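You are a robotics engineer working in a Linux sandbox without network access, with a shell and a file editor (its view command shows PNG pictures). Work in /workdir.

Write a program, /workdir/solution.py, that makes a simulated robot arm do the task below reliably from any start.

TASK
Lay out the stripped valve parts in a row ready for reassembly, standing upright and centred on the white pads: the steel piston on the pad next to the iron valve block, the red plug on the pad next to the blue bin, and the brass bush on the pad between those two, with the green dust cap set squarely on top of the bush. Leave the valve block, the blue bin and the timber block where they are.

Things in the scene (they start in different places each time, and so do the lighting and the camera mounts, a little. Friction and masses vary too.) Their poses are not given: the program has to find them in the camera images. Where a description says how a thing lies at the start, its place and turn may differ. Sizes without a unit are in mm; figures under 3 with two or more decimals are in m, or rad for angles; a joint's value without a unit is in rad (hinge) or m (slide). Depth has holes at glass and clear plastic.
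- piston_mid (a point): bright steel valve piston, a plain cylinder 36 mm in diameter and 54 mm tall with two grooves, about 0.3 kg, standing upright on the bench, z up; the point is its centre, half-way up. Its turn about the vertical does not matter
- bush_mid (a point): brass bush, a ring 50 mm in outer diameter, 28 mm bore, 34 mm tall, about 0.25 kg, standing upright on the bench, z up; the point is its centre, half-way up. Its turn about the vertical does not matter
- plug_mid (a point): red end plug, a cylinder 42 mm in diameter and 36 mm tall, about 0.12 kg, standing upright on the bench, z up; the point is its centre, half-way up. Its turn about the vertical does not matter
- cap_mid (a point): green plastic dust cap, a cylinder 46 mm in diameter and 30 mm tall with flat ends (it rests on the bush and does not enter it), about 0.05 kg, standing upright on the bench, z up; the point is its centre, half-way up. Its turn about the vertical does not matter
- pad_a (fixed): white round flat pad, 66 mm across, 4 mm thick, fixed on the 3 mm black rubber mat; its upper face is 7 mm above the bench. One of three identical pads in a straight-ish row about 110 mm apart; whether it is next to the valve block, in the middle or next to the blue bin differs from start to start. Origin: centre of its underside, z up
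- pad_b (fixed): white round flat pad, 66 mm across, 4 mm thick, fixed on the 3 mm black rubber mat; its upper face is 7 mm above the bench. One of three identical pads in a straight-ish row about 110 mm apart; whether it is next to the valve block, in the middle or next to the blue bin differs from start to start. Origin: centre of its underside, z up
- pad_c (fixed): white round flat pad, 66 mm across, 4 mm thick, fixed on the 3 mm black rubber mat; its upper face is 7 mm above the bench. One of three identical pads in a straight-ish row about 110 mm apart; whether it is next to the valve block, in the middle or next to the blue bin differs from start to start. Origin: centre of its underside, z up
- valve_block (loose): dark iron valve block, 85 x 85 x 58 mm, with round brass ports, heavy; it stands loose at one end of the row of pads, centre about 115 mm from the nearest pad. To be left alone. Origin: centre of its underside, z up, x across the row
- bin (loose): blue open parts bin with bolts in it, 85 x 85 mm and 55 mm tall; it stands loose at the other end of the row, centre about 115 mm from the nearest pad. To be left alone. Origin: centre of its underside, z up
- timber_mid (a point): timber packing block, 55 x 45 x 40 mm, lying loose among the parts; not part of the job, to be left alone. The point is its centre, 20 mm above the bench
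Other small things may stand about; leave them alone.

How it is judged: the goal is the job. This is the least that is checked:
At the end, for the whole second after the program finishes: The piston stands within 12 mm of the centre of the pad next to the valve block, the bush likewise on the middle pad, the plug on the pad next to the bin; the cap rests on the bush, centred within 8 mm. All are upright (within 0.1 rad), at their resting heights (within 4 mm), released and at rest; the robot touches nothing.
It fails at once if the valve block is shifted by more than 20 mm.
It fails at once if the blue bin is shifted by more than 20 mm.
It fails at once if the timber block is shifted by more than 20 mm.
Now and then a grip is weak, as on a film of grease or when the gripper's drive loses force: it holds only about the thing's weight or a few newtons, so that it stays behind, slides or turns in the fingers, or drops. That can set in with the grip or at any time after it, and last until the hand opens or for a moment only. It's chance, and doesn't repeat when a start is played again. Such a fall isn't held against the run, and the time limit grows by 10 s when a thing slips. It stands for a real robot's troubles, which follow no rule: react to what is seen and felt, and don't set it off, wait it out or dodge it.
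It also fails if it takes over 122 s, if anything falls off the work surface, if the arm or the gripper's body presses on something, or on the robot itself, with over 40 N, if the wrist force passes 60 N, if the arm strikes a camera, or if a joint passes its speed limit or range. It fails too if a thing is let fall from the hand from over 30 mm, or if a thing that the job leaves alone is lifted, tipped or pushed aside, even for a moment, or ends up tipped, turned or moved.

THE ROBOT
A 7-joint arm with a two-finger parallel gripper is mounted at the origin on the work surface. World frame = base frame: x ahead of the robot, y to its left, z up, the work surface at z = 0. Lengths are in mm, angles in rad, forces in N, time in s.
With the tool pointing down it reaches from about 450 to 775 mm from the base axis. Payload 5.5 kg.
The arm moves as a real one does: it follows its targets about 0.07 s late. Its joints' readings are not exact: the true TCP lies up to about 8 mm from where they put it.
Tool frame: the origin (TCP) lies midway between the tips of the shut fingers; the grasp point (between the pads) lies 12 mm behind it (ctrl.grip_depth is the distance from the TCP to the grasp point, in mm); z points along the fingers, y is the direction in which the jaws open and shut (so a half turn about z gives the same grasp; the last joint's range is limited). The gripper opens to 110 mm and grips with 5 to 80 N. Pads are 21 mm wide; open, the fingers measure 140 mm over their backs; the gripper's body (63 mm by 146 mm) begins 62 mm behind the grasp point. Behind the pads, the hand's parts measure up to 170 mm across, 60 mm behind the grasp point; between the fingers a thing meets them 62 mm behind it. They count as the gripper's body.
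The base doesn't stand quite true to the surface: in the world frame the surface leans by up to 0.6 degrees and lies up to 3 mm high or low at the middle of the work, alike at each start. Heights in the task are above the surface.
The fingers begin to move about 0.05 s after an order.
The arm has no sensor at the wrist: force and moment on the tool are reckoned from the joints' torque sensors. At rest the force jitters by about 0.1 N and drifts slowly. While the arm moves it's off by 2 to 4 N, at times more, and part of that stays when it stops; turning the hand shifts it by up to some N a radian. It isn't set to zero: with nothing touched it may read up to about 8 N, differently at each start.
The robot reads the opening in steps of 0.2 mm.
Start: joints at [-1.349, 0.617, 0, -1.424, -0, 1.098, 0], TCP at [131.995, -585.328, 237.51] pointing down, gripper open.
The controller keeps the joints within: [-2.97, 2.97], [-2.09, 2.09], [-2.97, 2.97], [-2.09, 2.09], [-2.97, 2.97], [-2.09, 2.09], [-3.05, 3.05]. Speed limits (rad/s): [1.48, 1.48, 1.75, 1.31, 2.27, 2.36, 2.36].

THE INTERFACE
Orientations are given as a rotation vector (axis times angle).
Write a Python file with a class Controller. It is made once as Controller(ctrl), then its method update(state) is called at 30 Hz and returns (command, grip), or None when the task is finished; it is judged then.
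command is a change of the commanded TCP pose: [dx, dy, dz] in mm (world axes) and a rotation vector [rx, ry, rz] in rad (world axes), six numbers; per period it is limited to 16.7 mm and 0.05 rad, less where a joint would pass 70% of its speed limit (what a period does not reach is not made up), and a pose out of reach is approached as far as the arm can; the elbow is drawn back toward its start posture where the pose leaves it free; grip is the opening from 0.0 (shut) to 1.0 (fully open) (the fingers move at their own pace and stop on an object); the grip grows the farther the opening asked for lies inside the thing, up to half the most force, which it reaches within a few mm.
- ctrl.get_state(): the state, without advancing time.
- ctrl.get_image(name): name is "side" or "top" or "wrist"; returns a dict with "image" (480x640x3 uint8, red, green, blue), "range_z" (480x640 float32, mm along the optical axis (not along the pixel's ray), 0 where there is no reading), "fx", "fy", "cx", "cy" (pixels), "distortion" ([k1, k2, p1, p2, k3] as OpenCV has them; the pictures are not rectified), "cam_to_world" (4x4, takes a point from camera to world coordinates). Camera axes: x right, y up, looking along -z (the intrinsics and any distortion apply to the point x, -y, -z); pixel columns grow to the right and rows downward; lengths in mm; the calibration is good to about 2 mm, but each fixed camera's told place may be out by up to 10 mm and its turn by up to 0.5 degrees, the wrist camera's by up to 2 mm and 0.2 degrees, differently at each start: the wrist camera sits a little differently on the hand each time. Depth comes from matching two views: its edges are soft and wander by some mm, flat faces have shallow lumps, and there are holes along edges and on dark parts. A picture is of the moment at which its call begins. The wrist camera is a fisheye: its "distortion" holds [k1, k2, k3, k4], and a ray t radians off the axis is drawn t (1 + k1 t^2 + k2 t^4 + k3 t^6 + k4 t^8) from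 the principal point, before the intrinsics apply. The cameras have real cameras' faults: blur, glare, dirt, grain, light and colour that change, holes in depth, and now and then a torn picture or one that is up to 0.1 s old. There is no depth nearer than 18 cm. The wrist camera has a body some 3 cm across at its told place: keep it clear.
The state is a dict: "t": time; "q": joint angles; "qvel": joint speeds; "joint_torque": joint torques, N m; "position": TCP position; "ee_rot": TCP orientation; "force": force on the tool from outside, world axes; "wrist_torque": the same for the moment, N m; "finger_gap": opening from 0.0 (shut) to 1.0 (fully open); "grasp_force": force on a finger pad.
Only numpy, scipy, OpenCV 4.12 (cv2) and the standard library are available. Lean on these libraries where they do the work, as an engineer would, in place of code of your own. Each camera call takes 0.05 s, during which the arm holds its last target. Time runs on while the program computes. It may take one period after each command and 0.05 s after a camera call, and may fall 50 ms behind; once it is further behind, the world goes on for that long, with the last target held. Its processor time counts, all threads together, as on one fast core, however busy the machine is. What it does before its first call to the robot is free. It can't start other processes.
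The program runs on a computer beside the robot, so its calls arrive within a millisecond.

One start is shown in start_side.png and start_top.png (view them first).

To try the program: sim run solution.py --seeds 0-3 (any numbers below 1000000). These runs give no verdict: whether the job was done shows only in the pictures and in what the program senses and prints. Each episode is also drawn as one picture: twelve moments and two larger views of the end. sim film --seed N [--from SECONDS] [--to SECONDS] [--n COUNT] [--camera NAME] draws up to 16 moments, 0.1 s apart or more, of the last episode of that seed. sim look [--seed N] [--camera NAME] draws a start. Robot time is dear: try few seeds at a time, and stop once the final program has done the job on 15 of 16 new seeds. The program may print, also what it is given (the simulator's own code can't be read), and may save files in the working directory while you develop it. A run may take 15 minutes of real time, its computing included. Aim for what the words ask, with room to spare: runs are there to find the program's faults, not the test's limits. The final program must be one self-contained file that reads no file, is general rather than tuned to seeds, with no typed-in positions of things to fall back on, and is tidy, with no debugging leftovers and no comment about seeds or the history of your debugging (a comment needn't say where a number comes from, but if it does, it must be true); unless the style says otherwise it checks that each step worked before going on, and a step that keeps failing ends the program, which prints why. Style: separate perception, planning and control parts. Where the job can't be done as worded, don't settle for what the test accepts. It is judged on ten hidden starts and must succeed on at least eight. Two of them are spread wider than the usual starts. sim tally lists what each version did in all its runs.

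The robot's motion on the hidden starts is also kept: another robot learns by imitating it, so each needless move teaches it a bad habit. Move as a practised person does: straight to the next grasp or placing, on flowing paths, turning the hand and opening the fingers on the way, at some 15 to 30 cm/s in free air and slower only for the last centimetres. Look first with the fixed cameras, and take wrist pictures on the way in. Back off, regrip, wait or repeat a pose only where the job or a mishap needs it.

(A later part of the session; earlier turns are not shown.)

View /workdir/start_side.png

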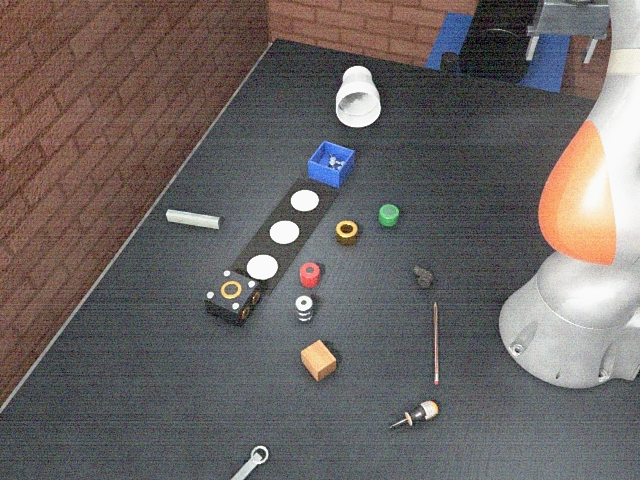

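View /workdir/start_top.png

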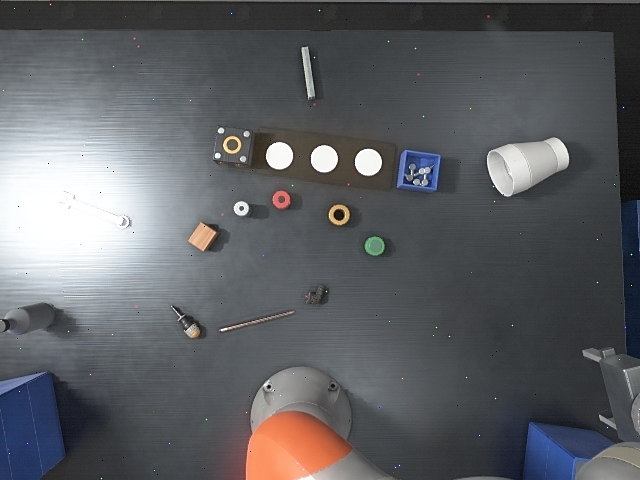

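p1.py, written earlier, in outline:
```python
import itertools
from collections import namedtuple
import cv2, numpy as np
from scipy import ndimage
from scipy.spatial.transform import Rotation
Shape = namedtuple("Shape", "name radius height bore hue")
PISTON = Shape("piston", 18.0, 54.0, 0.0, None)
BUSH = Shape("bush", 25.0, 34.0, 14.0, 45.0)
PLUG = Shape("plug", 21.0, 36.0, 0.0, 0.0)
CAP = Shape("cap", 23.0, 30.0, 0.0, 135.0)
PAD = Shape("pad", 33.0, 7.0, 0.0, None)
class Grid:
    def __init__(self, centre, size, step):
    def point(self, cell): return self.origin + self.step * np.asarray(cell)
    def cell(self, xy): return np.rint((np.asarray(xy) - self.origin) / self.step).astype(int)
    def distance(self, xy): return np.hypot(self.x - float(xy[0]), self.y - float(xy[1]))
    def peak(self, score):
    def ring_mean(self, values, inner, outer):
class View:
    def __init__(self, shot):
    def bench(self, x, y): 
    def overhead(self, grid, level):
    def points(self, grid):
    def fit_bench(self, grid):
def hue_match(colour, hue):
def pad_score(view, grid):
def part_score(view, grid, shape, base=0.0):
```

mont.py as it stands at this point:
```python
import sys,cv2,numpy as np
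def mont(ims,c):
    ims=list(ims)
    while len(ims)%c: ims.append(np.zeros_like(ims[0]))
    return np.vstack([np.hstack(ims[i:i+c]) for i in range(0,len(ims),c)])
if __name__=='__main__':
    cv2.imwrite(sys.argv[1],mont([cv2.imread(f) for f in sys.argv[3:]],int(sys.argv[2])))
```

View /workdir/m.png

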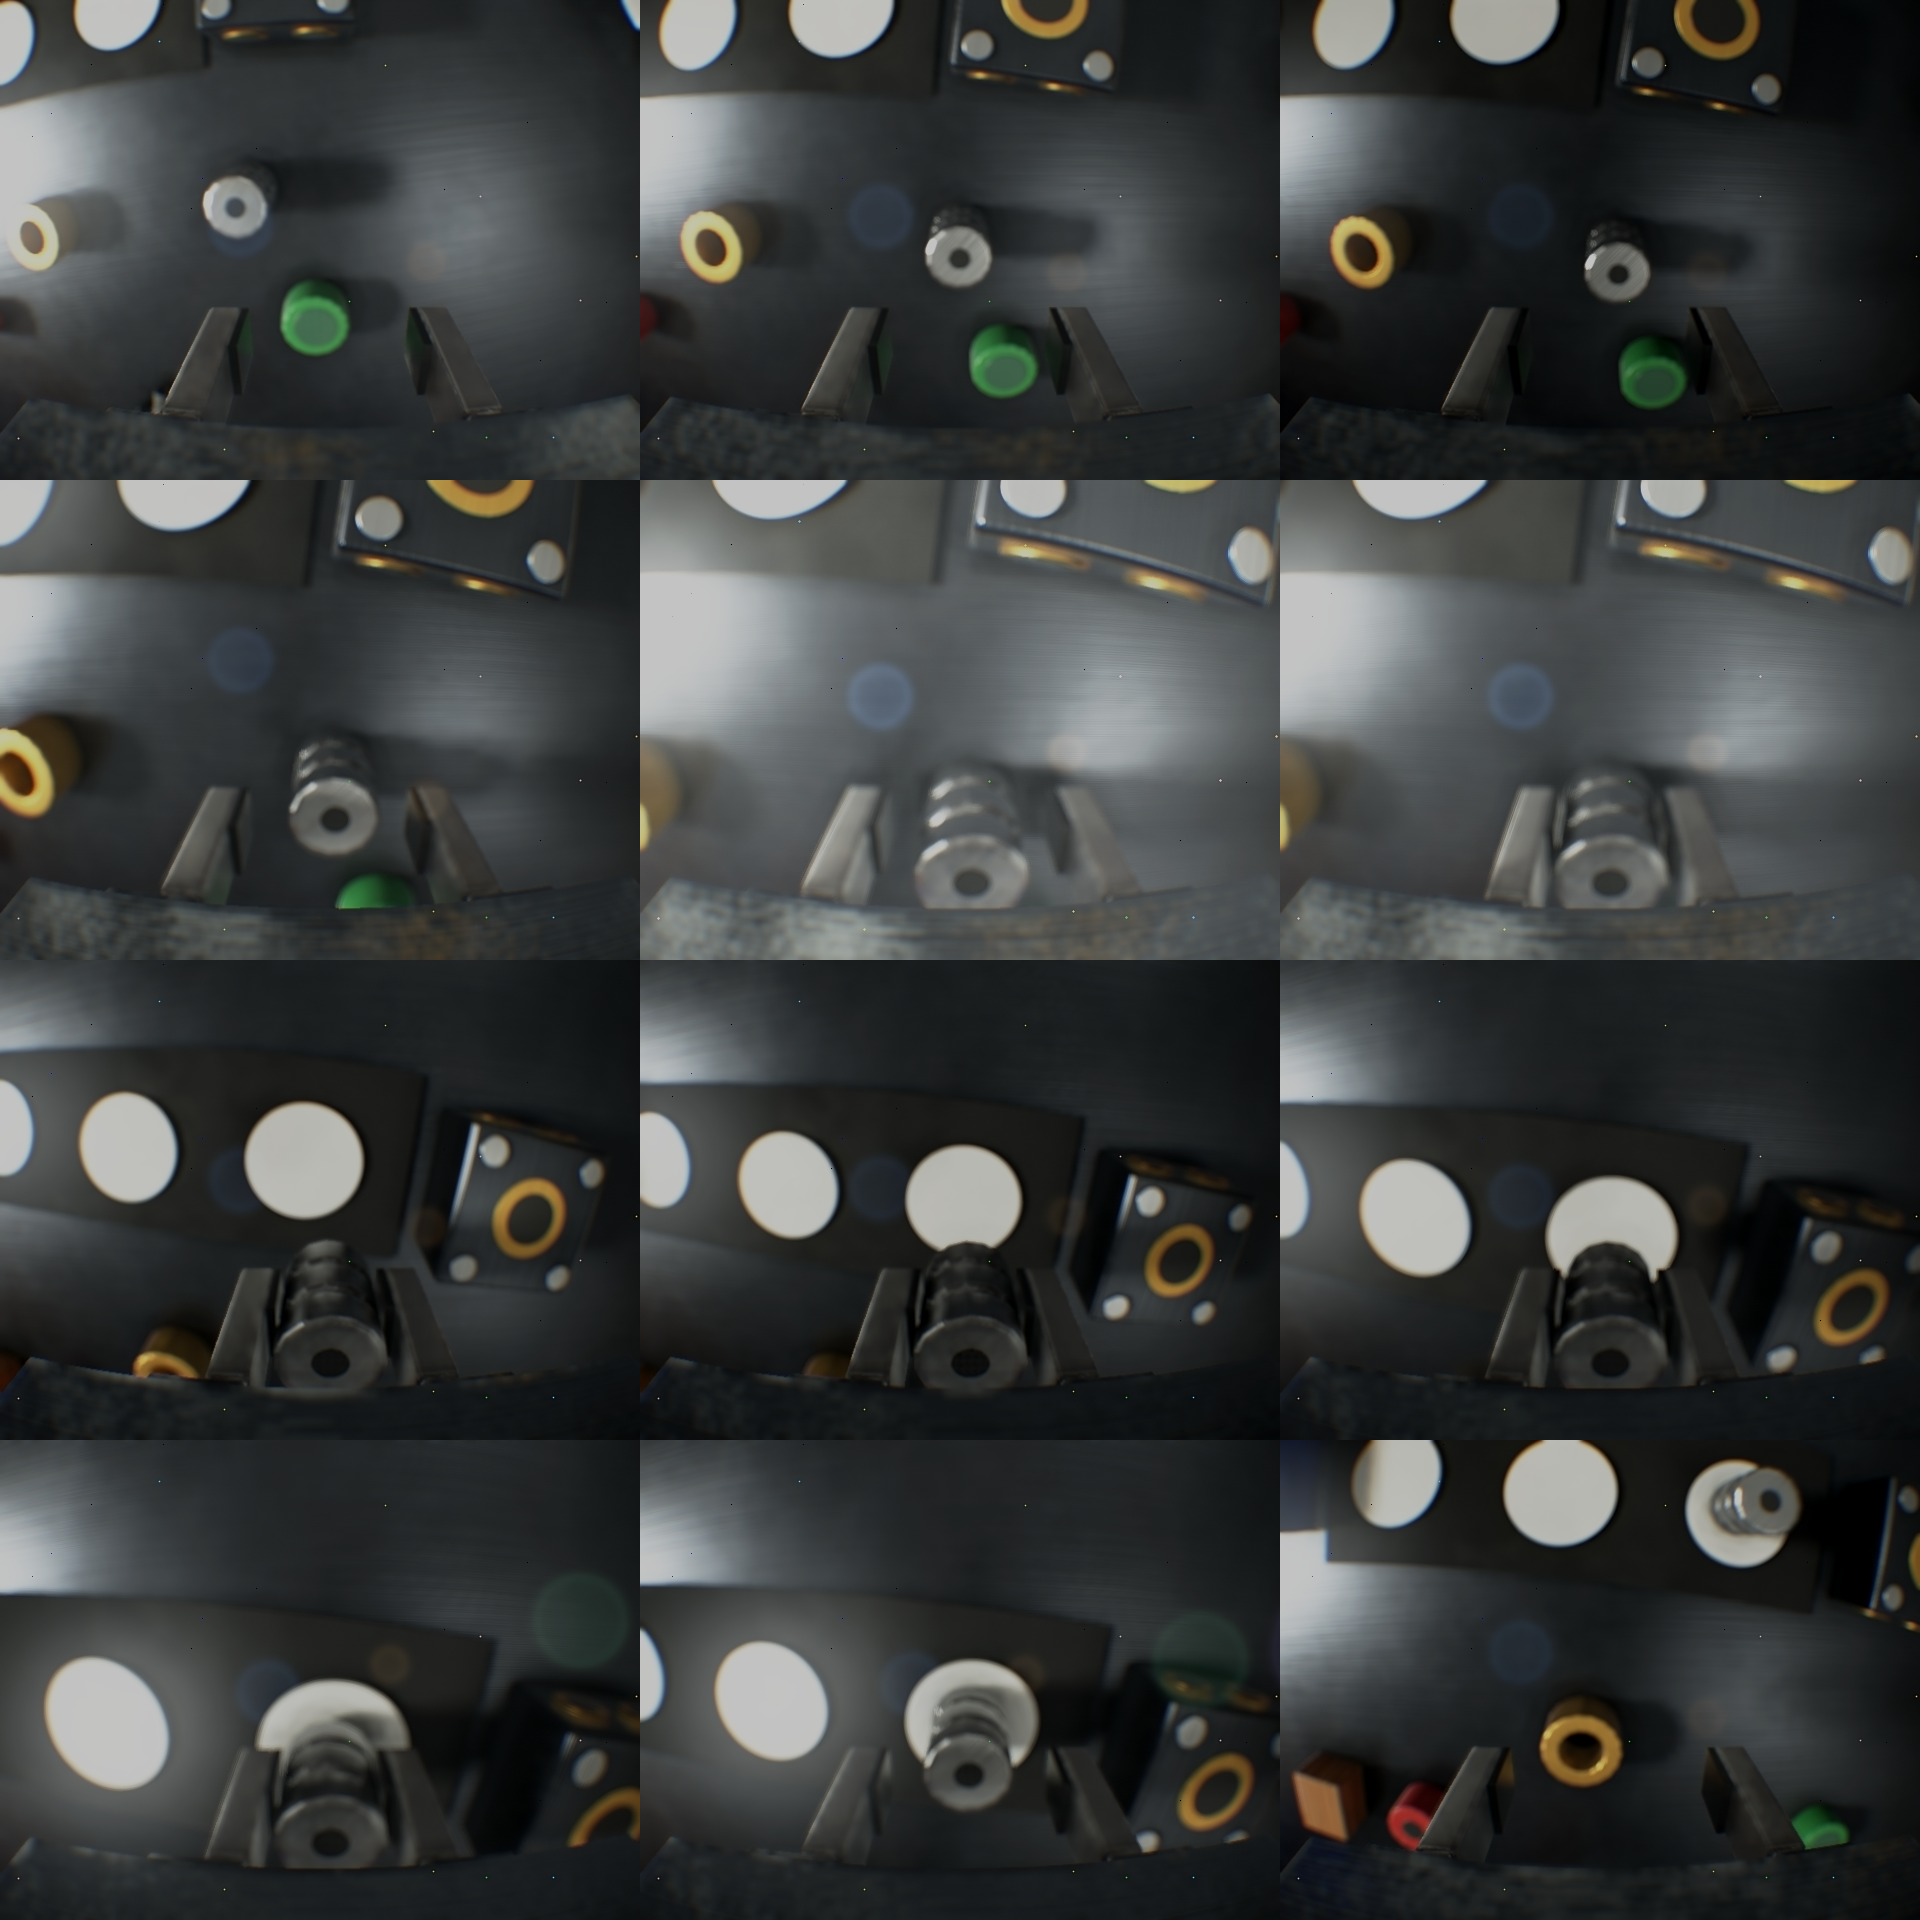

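```bash
cd /workdir; cat > t4.py <<'E'
from p1 import *
import pickle,time
from mont import mont
np.set_printoptions(suppress=True,precision=2,linewidth=170)
def rim(view,xy,level,radii,reach=9,step=0.6):
    r=max(radii);g=Grid(xy,[2*(r+3+reach)]*2,step)
    col,_=view.overhead(g,level)
    col=cv2.GaussianBlur(np.sqrt(col+4),(0,0),1.3)
    gx=cv2.Sobel(col,-1,0,1,scale=1/8);gy=cv2.Sobel(col,-1,1,0,scale=1/8)
    a,b,c=(gx*gx).sum(2),(gx*gy).sum(2),(gy*gy).sum(2)
    e=a+c
    norm=e+cv2.GaussianBlur(e,(0,0),5)+0.003
    F=np.dstack([(a-c)/norm,2*b/norm])
    n=int((r+3)/step);X,Y=np.mgrid[-n:n+1,-n:n+1]*step;d=np.hypot(X,Y);t=np.arctan2(Y,X)
    w=sum(np.exp(-0.5*((d-q)/1.0)**2) for q in radii);w/=w.sum()
    S=cv2.matchTemplate(F,np.dstack([w*np.cos(2*t),w*np.sin(2*t)]).astype('f4'),cv2.TM_CCORR)
    i=np.unravel_index(S.argmax(),S.shape)
    return g.point(np.array(i)+n),S.max(),col,S
log,pics=pickle.load(open('data/exp.pkl','rb'))
ts=np.array([l[0]['t'] for l in log]);ps=np.array([l[0]['position'] for l in log])
ims=[]
for k,(n,tag,st,sh) in enumerate(pics):
    if k<6:continue
    t=time.time();v=View(sh);j=np.searchsorted(ts,st['t']-1e-3);vel=(ps[j]-ps[j-1])*30
    if tag.split()[0]=='bush':T=[((471.5,-5.5),34,(24.5,14))]
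    elif tag.split()[1] in('fly','hover','down','held'):T=[((470.5,-171),54,(17.3,5.5))]
    else:T=[((623,-101),7,(33,)),((623,-101),61,(17.3,5.5)) if 'up' in tag else (st['position'][:2],st['position'][2]+37+3,(17.3,5.5))]
    try:v.fit_bench(Grid(T[0][0],(320,320),6))
    except Exception as e:v.plane[2]=-3.3
    if st['position'][2]<35 or not np.isfinite(v.plane).all():v.plane=np.array([0,0,-3.3])
    for xy,l,r in T:
        p,s,col,S=rim(v,xy,l,r)
        print(k,tag,st['position'],vel.round(),'z %.2f'%v.bench(*xy),v.plane[:2]*57,p-xy,'%.2f %.3f'%(s,time.time()-t))
        im=cv2.resize((col**2).clip(0,255).astype('u1')[...,::-1],(200,200));ims+=[im,cv2.cvtColor(cv2.resize((S.clip(0,1)*400).clip(0,255).astype('u1'),(200,200)),cv2.COLOR_GRAY2BGR)]
cv2.imwrite('m.png',mont(ims,10))
E
python3 t4.py 2>&1 | grep -v -i warn
```

View /workdir/m.png

```text
6 piston fly [ 380.33 -278.87  151.84] [146. 181. -50.] z -3.98 [ 0.51 -0.26] [-5.4  1.8] 0.53 0.016
7 piston fly [ 407.6  -245.21  142.41] [131. 161. -44.] z -3.76 [ 0.56 -0.23] [-5.4  0.6] 0.47 0.008
8 piston fly [ 431.4  -215.79  134.21] [112. 138. -38.] z -3.56 [ 0.6  -0.21] [-5.4  0.6] 0.60 0.010
9 piston fly [ 450.59 -192.02  127.55] [ 85. 108. -30.] z -3.48 [ 0.62 -0.22] [-5.4  0. ] 0.59 0.008
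10 piston fly [ 464.34 -175.08  122.83] [ 56.  72. -20.] z -3.38 [ 0.62 -0.22] [-5.4  0. ] 0.59 0.009
11 piston fly [ 471.56 -166.14  120.35] [23. 27. -6.] z -3.29 [ 0.65 -0.19] [-4.8  0. ] 0.59 0.007
12 piston hover [ 472.48 -165.    120.01] [0. 0. 0.] z -3.27 [ 0.67 -0.2 ] [-4.8  0. ] 0.59 0.007
13 piston down [ 471.91 -166.85   87.57] [  -2.   -8. -121.] z -3.23 [ 0.66 -0.24] [-5.4  0. ] 0.58 0.008
14 piston down [ 471.27 -168.82   52.82] [  -1.   -8. -129.] z -3.34 [ 0.18 -0.42] [-5.4  0. ] 0.58 0.007
15 piston down [ 470.66 -170.43   23.65] [ -1.  -5. -85.] z -3.30 [0. 0.] [-5.4  0. ] 0.56 0.006
16 piston down [ 470.41 -171.     13.47] [ 0. -1. -1.] z -3.30 [0. 0.] [-4.8  0. ] 0.41 0.007
17 piston held [ 470.52 -171.1    13.62] [ 1. -0.  0.] z -3.30 [0. 0.] [-4.8  0. ] 0.39 0.006
18 piston carry [ 521.86 -147.46   99.98] [165.  75.   0.] z 0.29 [ 1.83 -0.29] [-7.2 -3. ] 0.60 0.012
18 piston carry [ 521.86 -147.46   99.98] [165.  75.   0.] z -2.72 [ 1.83 -0.29] [-4.8  0. ] 0.31 0.018
19 piston carry [ 556.51 -131.58   99.96] [177.  82.  -0.] z -1.31 [ 0.74 -0.13] [-7.2 -3. ] 0.56 0.013
19 piston carry [ 556.51 -131.58   99.96] [177.  82.  -0.] z -2.11 [ 0.74 -0.13] [-4.8  0. ] 0.34 0.018
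20 piston carry [ 589.37 -116.46   99.96] [153.  73.  -1.] z -1.63 [ 0.26 -0.21] [-7.2 -3. ] 0.54 0.013
20 piston carry [ 589.37 -116.46   99.96] [153.  73.  -1.] z -1.72 [ 0.26 -0.21] [-4.2 -0. ] 0.42 0.019
21 piston carry [ 613.63 -105.24   99.93] [96. 45. -0.] z -1.53 [ 0.07 -0.26] [-6.6 -3. ] 0.48 0.015
21 piston carry [ 613.63 -105.24   99.93] [96. 45. -0.] z -1.52 [ 0.07 -0.26] [-4.2 -0. ] 0.44 0.023
22 piston lower [ 622.91 -101.     66.37] [  -0.    1. -116.] z -0.88 [-0.22 -0.27] [-6. -3.] 0.41 0.013
22 piston lower [ 622.91 -101.     66.37] [  -0.    1. -116.] z -0.88 [-0.22 -0.27] [-3.6  0. ] 0.38 0.018
23 piston lower [ 622.85 -100.94   38.8 ] [ -0.   1. -83.] z 0.23 [2.31 0.3 ] [-4.8 -2.4] 0.35 0.011
23 piston lower [ 622.85 -100.94   38.8 ] [ -0.   1. -83.] z 0.23 [2.31 0.3 ] [-2.4  0. ] 0.40 0.016
24 piston lower [ 622.84 -101.04   30.38] [ 0. -0. -0.] z -3.30 [0. 0.] [-6. -3.] 0.30 0.010
24 piston lower [ 622.84 -101.04   30.38] [ 0. -0. -0.] z -3.30 [0. 0.] [-5.4  0. ] 0.40 0.016
25 piston up [ 622.91 -101.02   61.02] [  1.  -0. 147.] z -1.25 [ 0.09 -0.12] [-6.6 -3. ] 0.42 0.013
25 piston up [ 622.91 -101.02   61.02] [  1.  -0. 147.] z -1.25 [ 0.09 -0.12] [-4.2 -0. ] 0.49 0.018
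26 piston up [ 623.   -100.98   99.13] [ -0.   2. 128.] z -1.67 [ 0.16 -0.23] [-6.6 -3.6] 0.48 0.012
26 piston up [ 623.   -100.98   99.13] [ -0.   2. 128.] z -1.67 [ 0.16 -0.23] [-4.2 -0. ] 0.48 0.017
27 bush fly [562.91 -58.29 120.01] [-134.   95.    0.] z -4.10 [ 1.44 -0.57] [-1.8 -1.2] 0.41 0.008
28 bush fly [535.86 -39.05 120.02] [-135.   97.    1.] z -3.74 [ 1.3  -0.56] [-1.8 -0.6] 0.57 0.008
29 bush fly [510.56 -21.07 120.01] [-119.   84.   -0.] z -3.43 [ 1.18 -0.55] [-1.8 -0.6] 0.58 0.008
```

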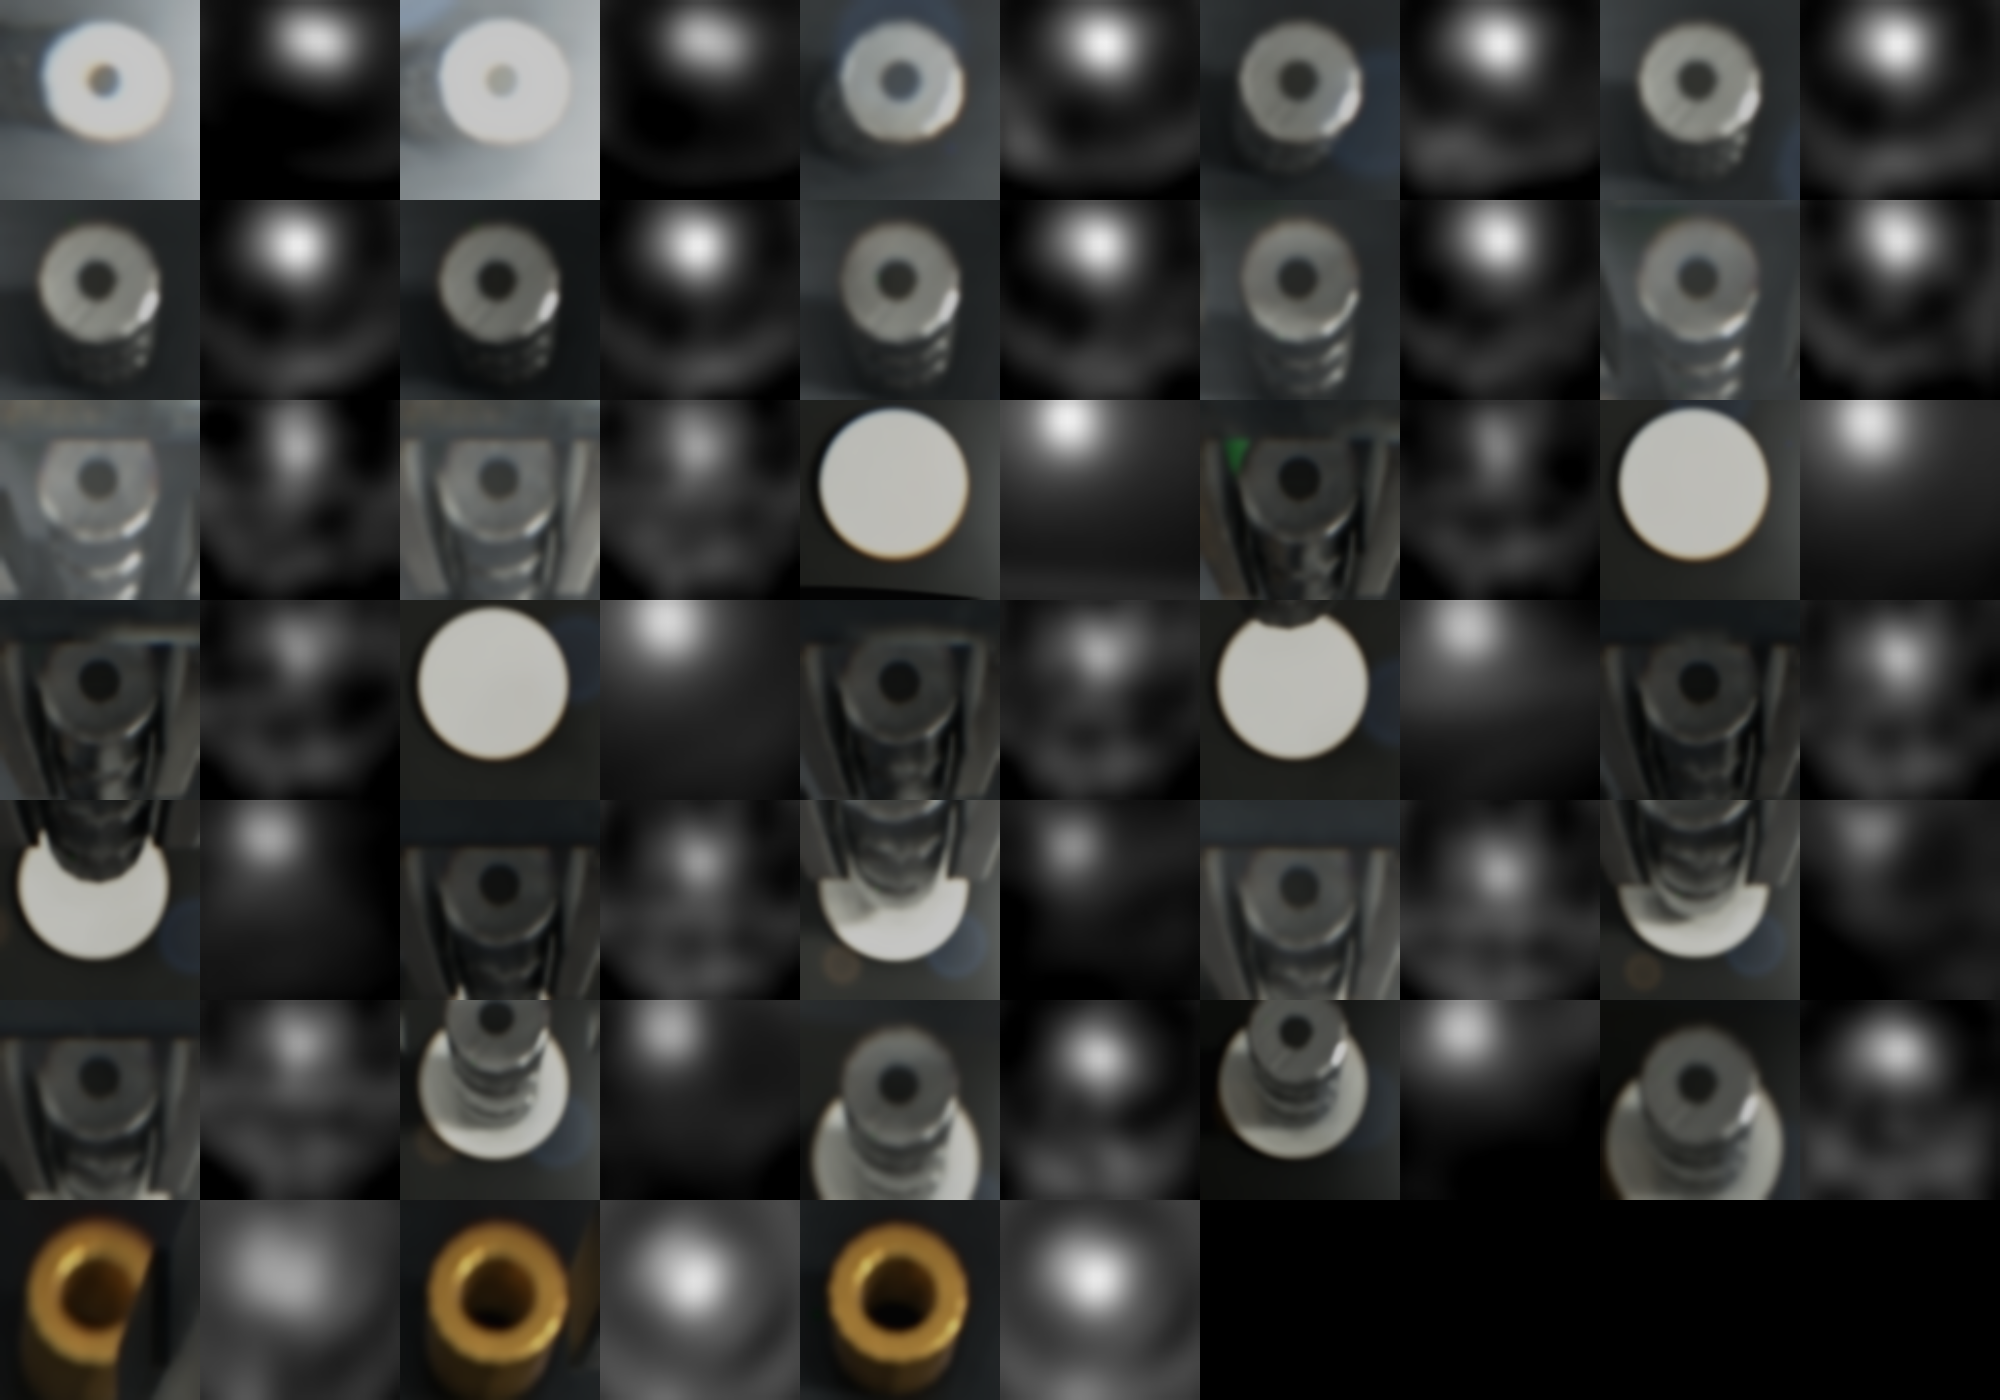

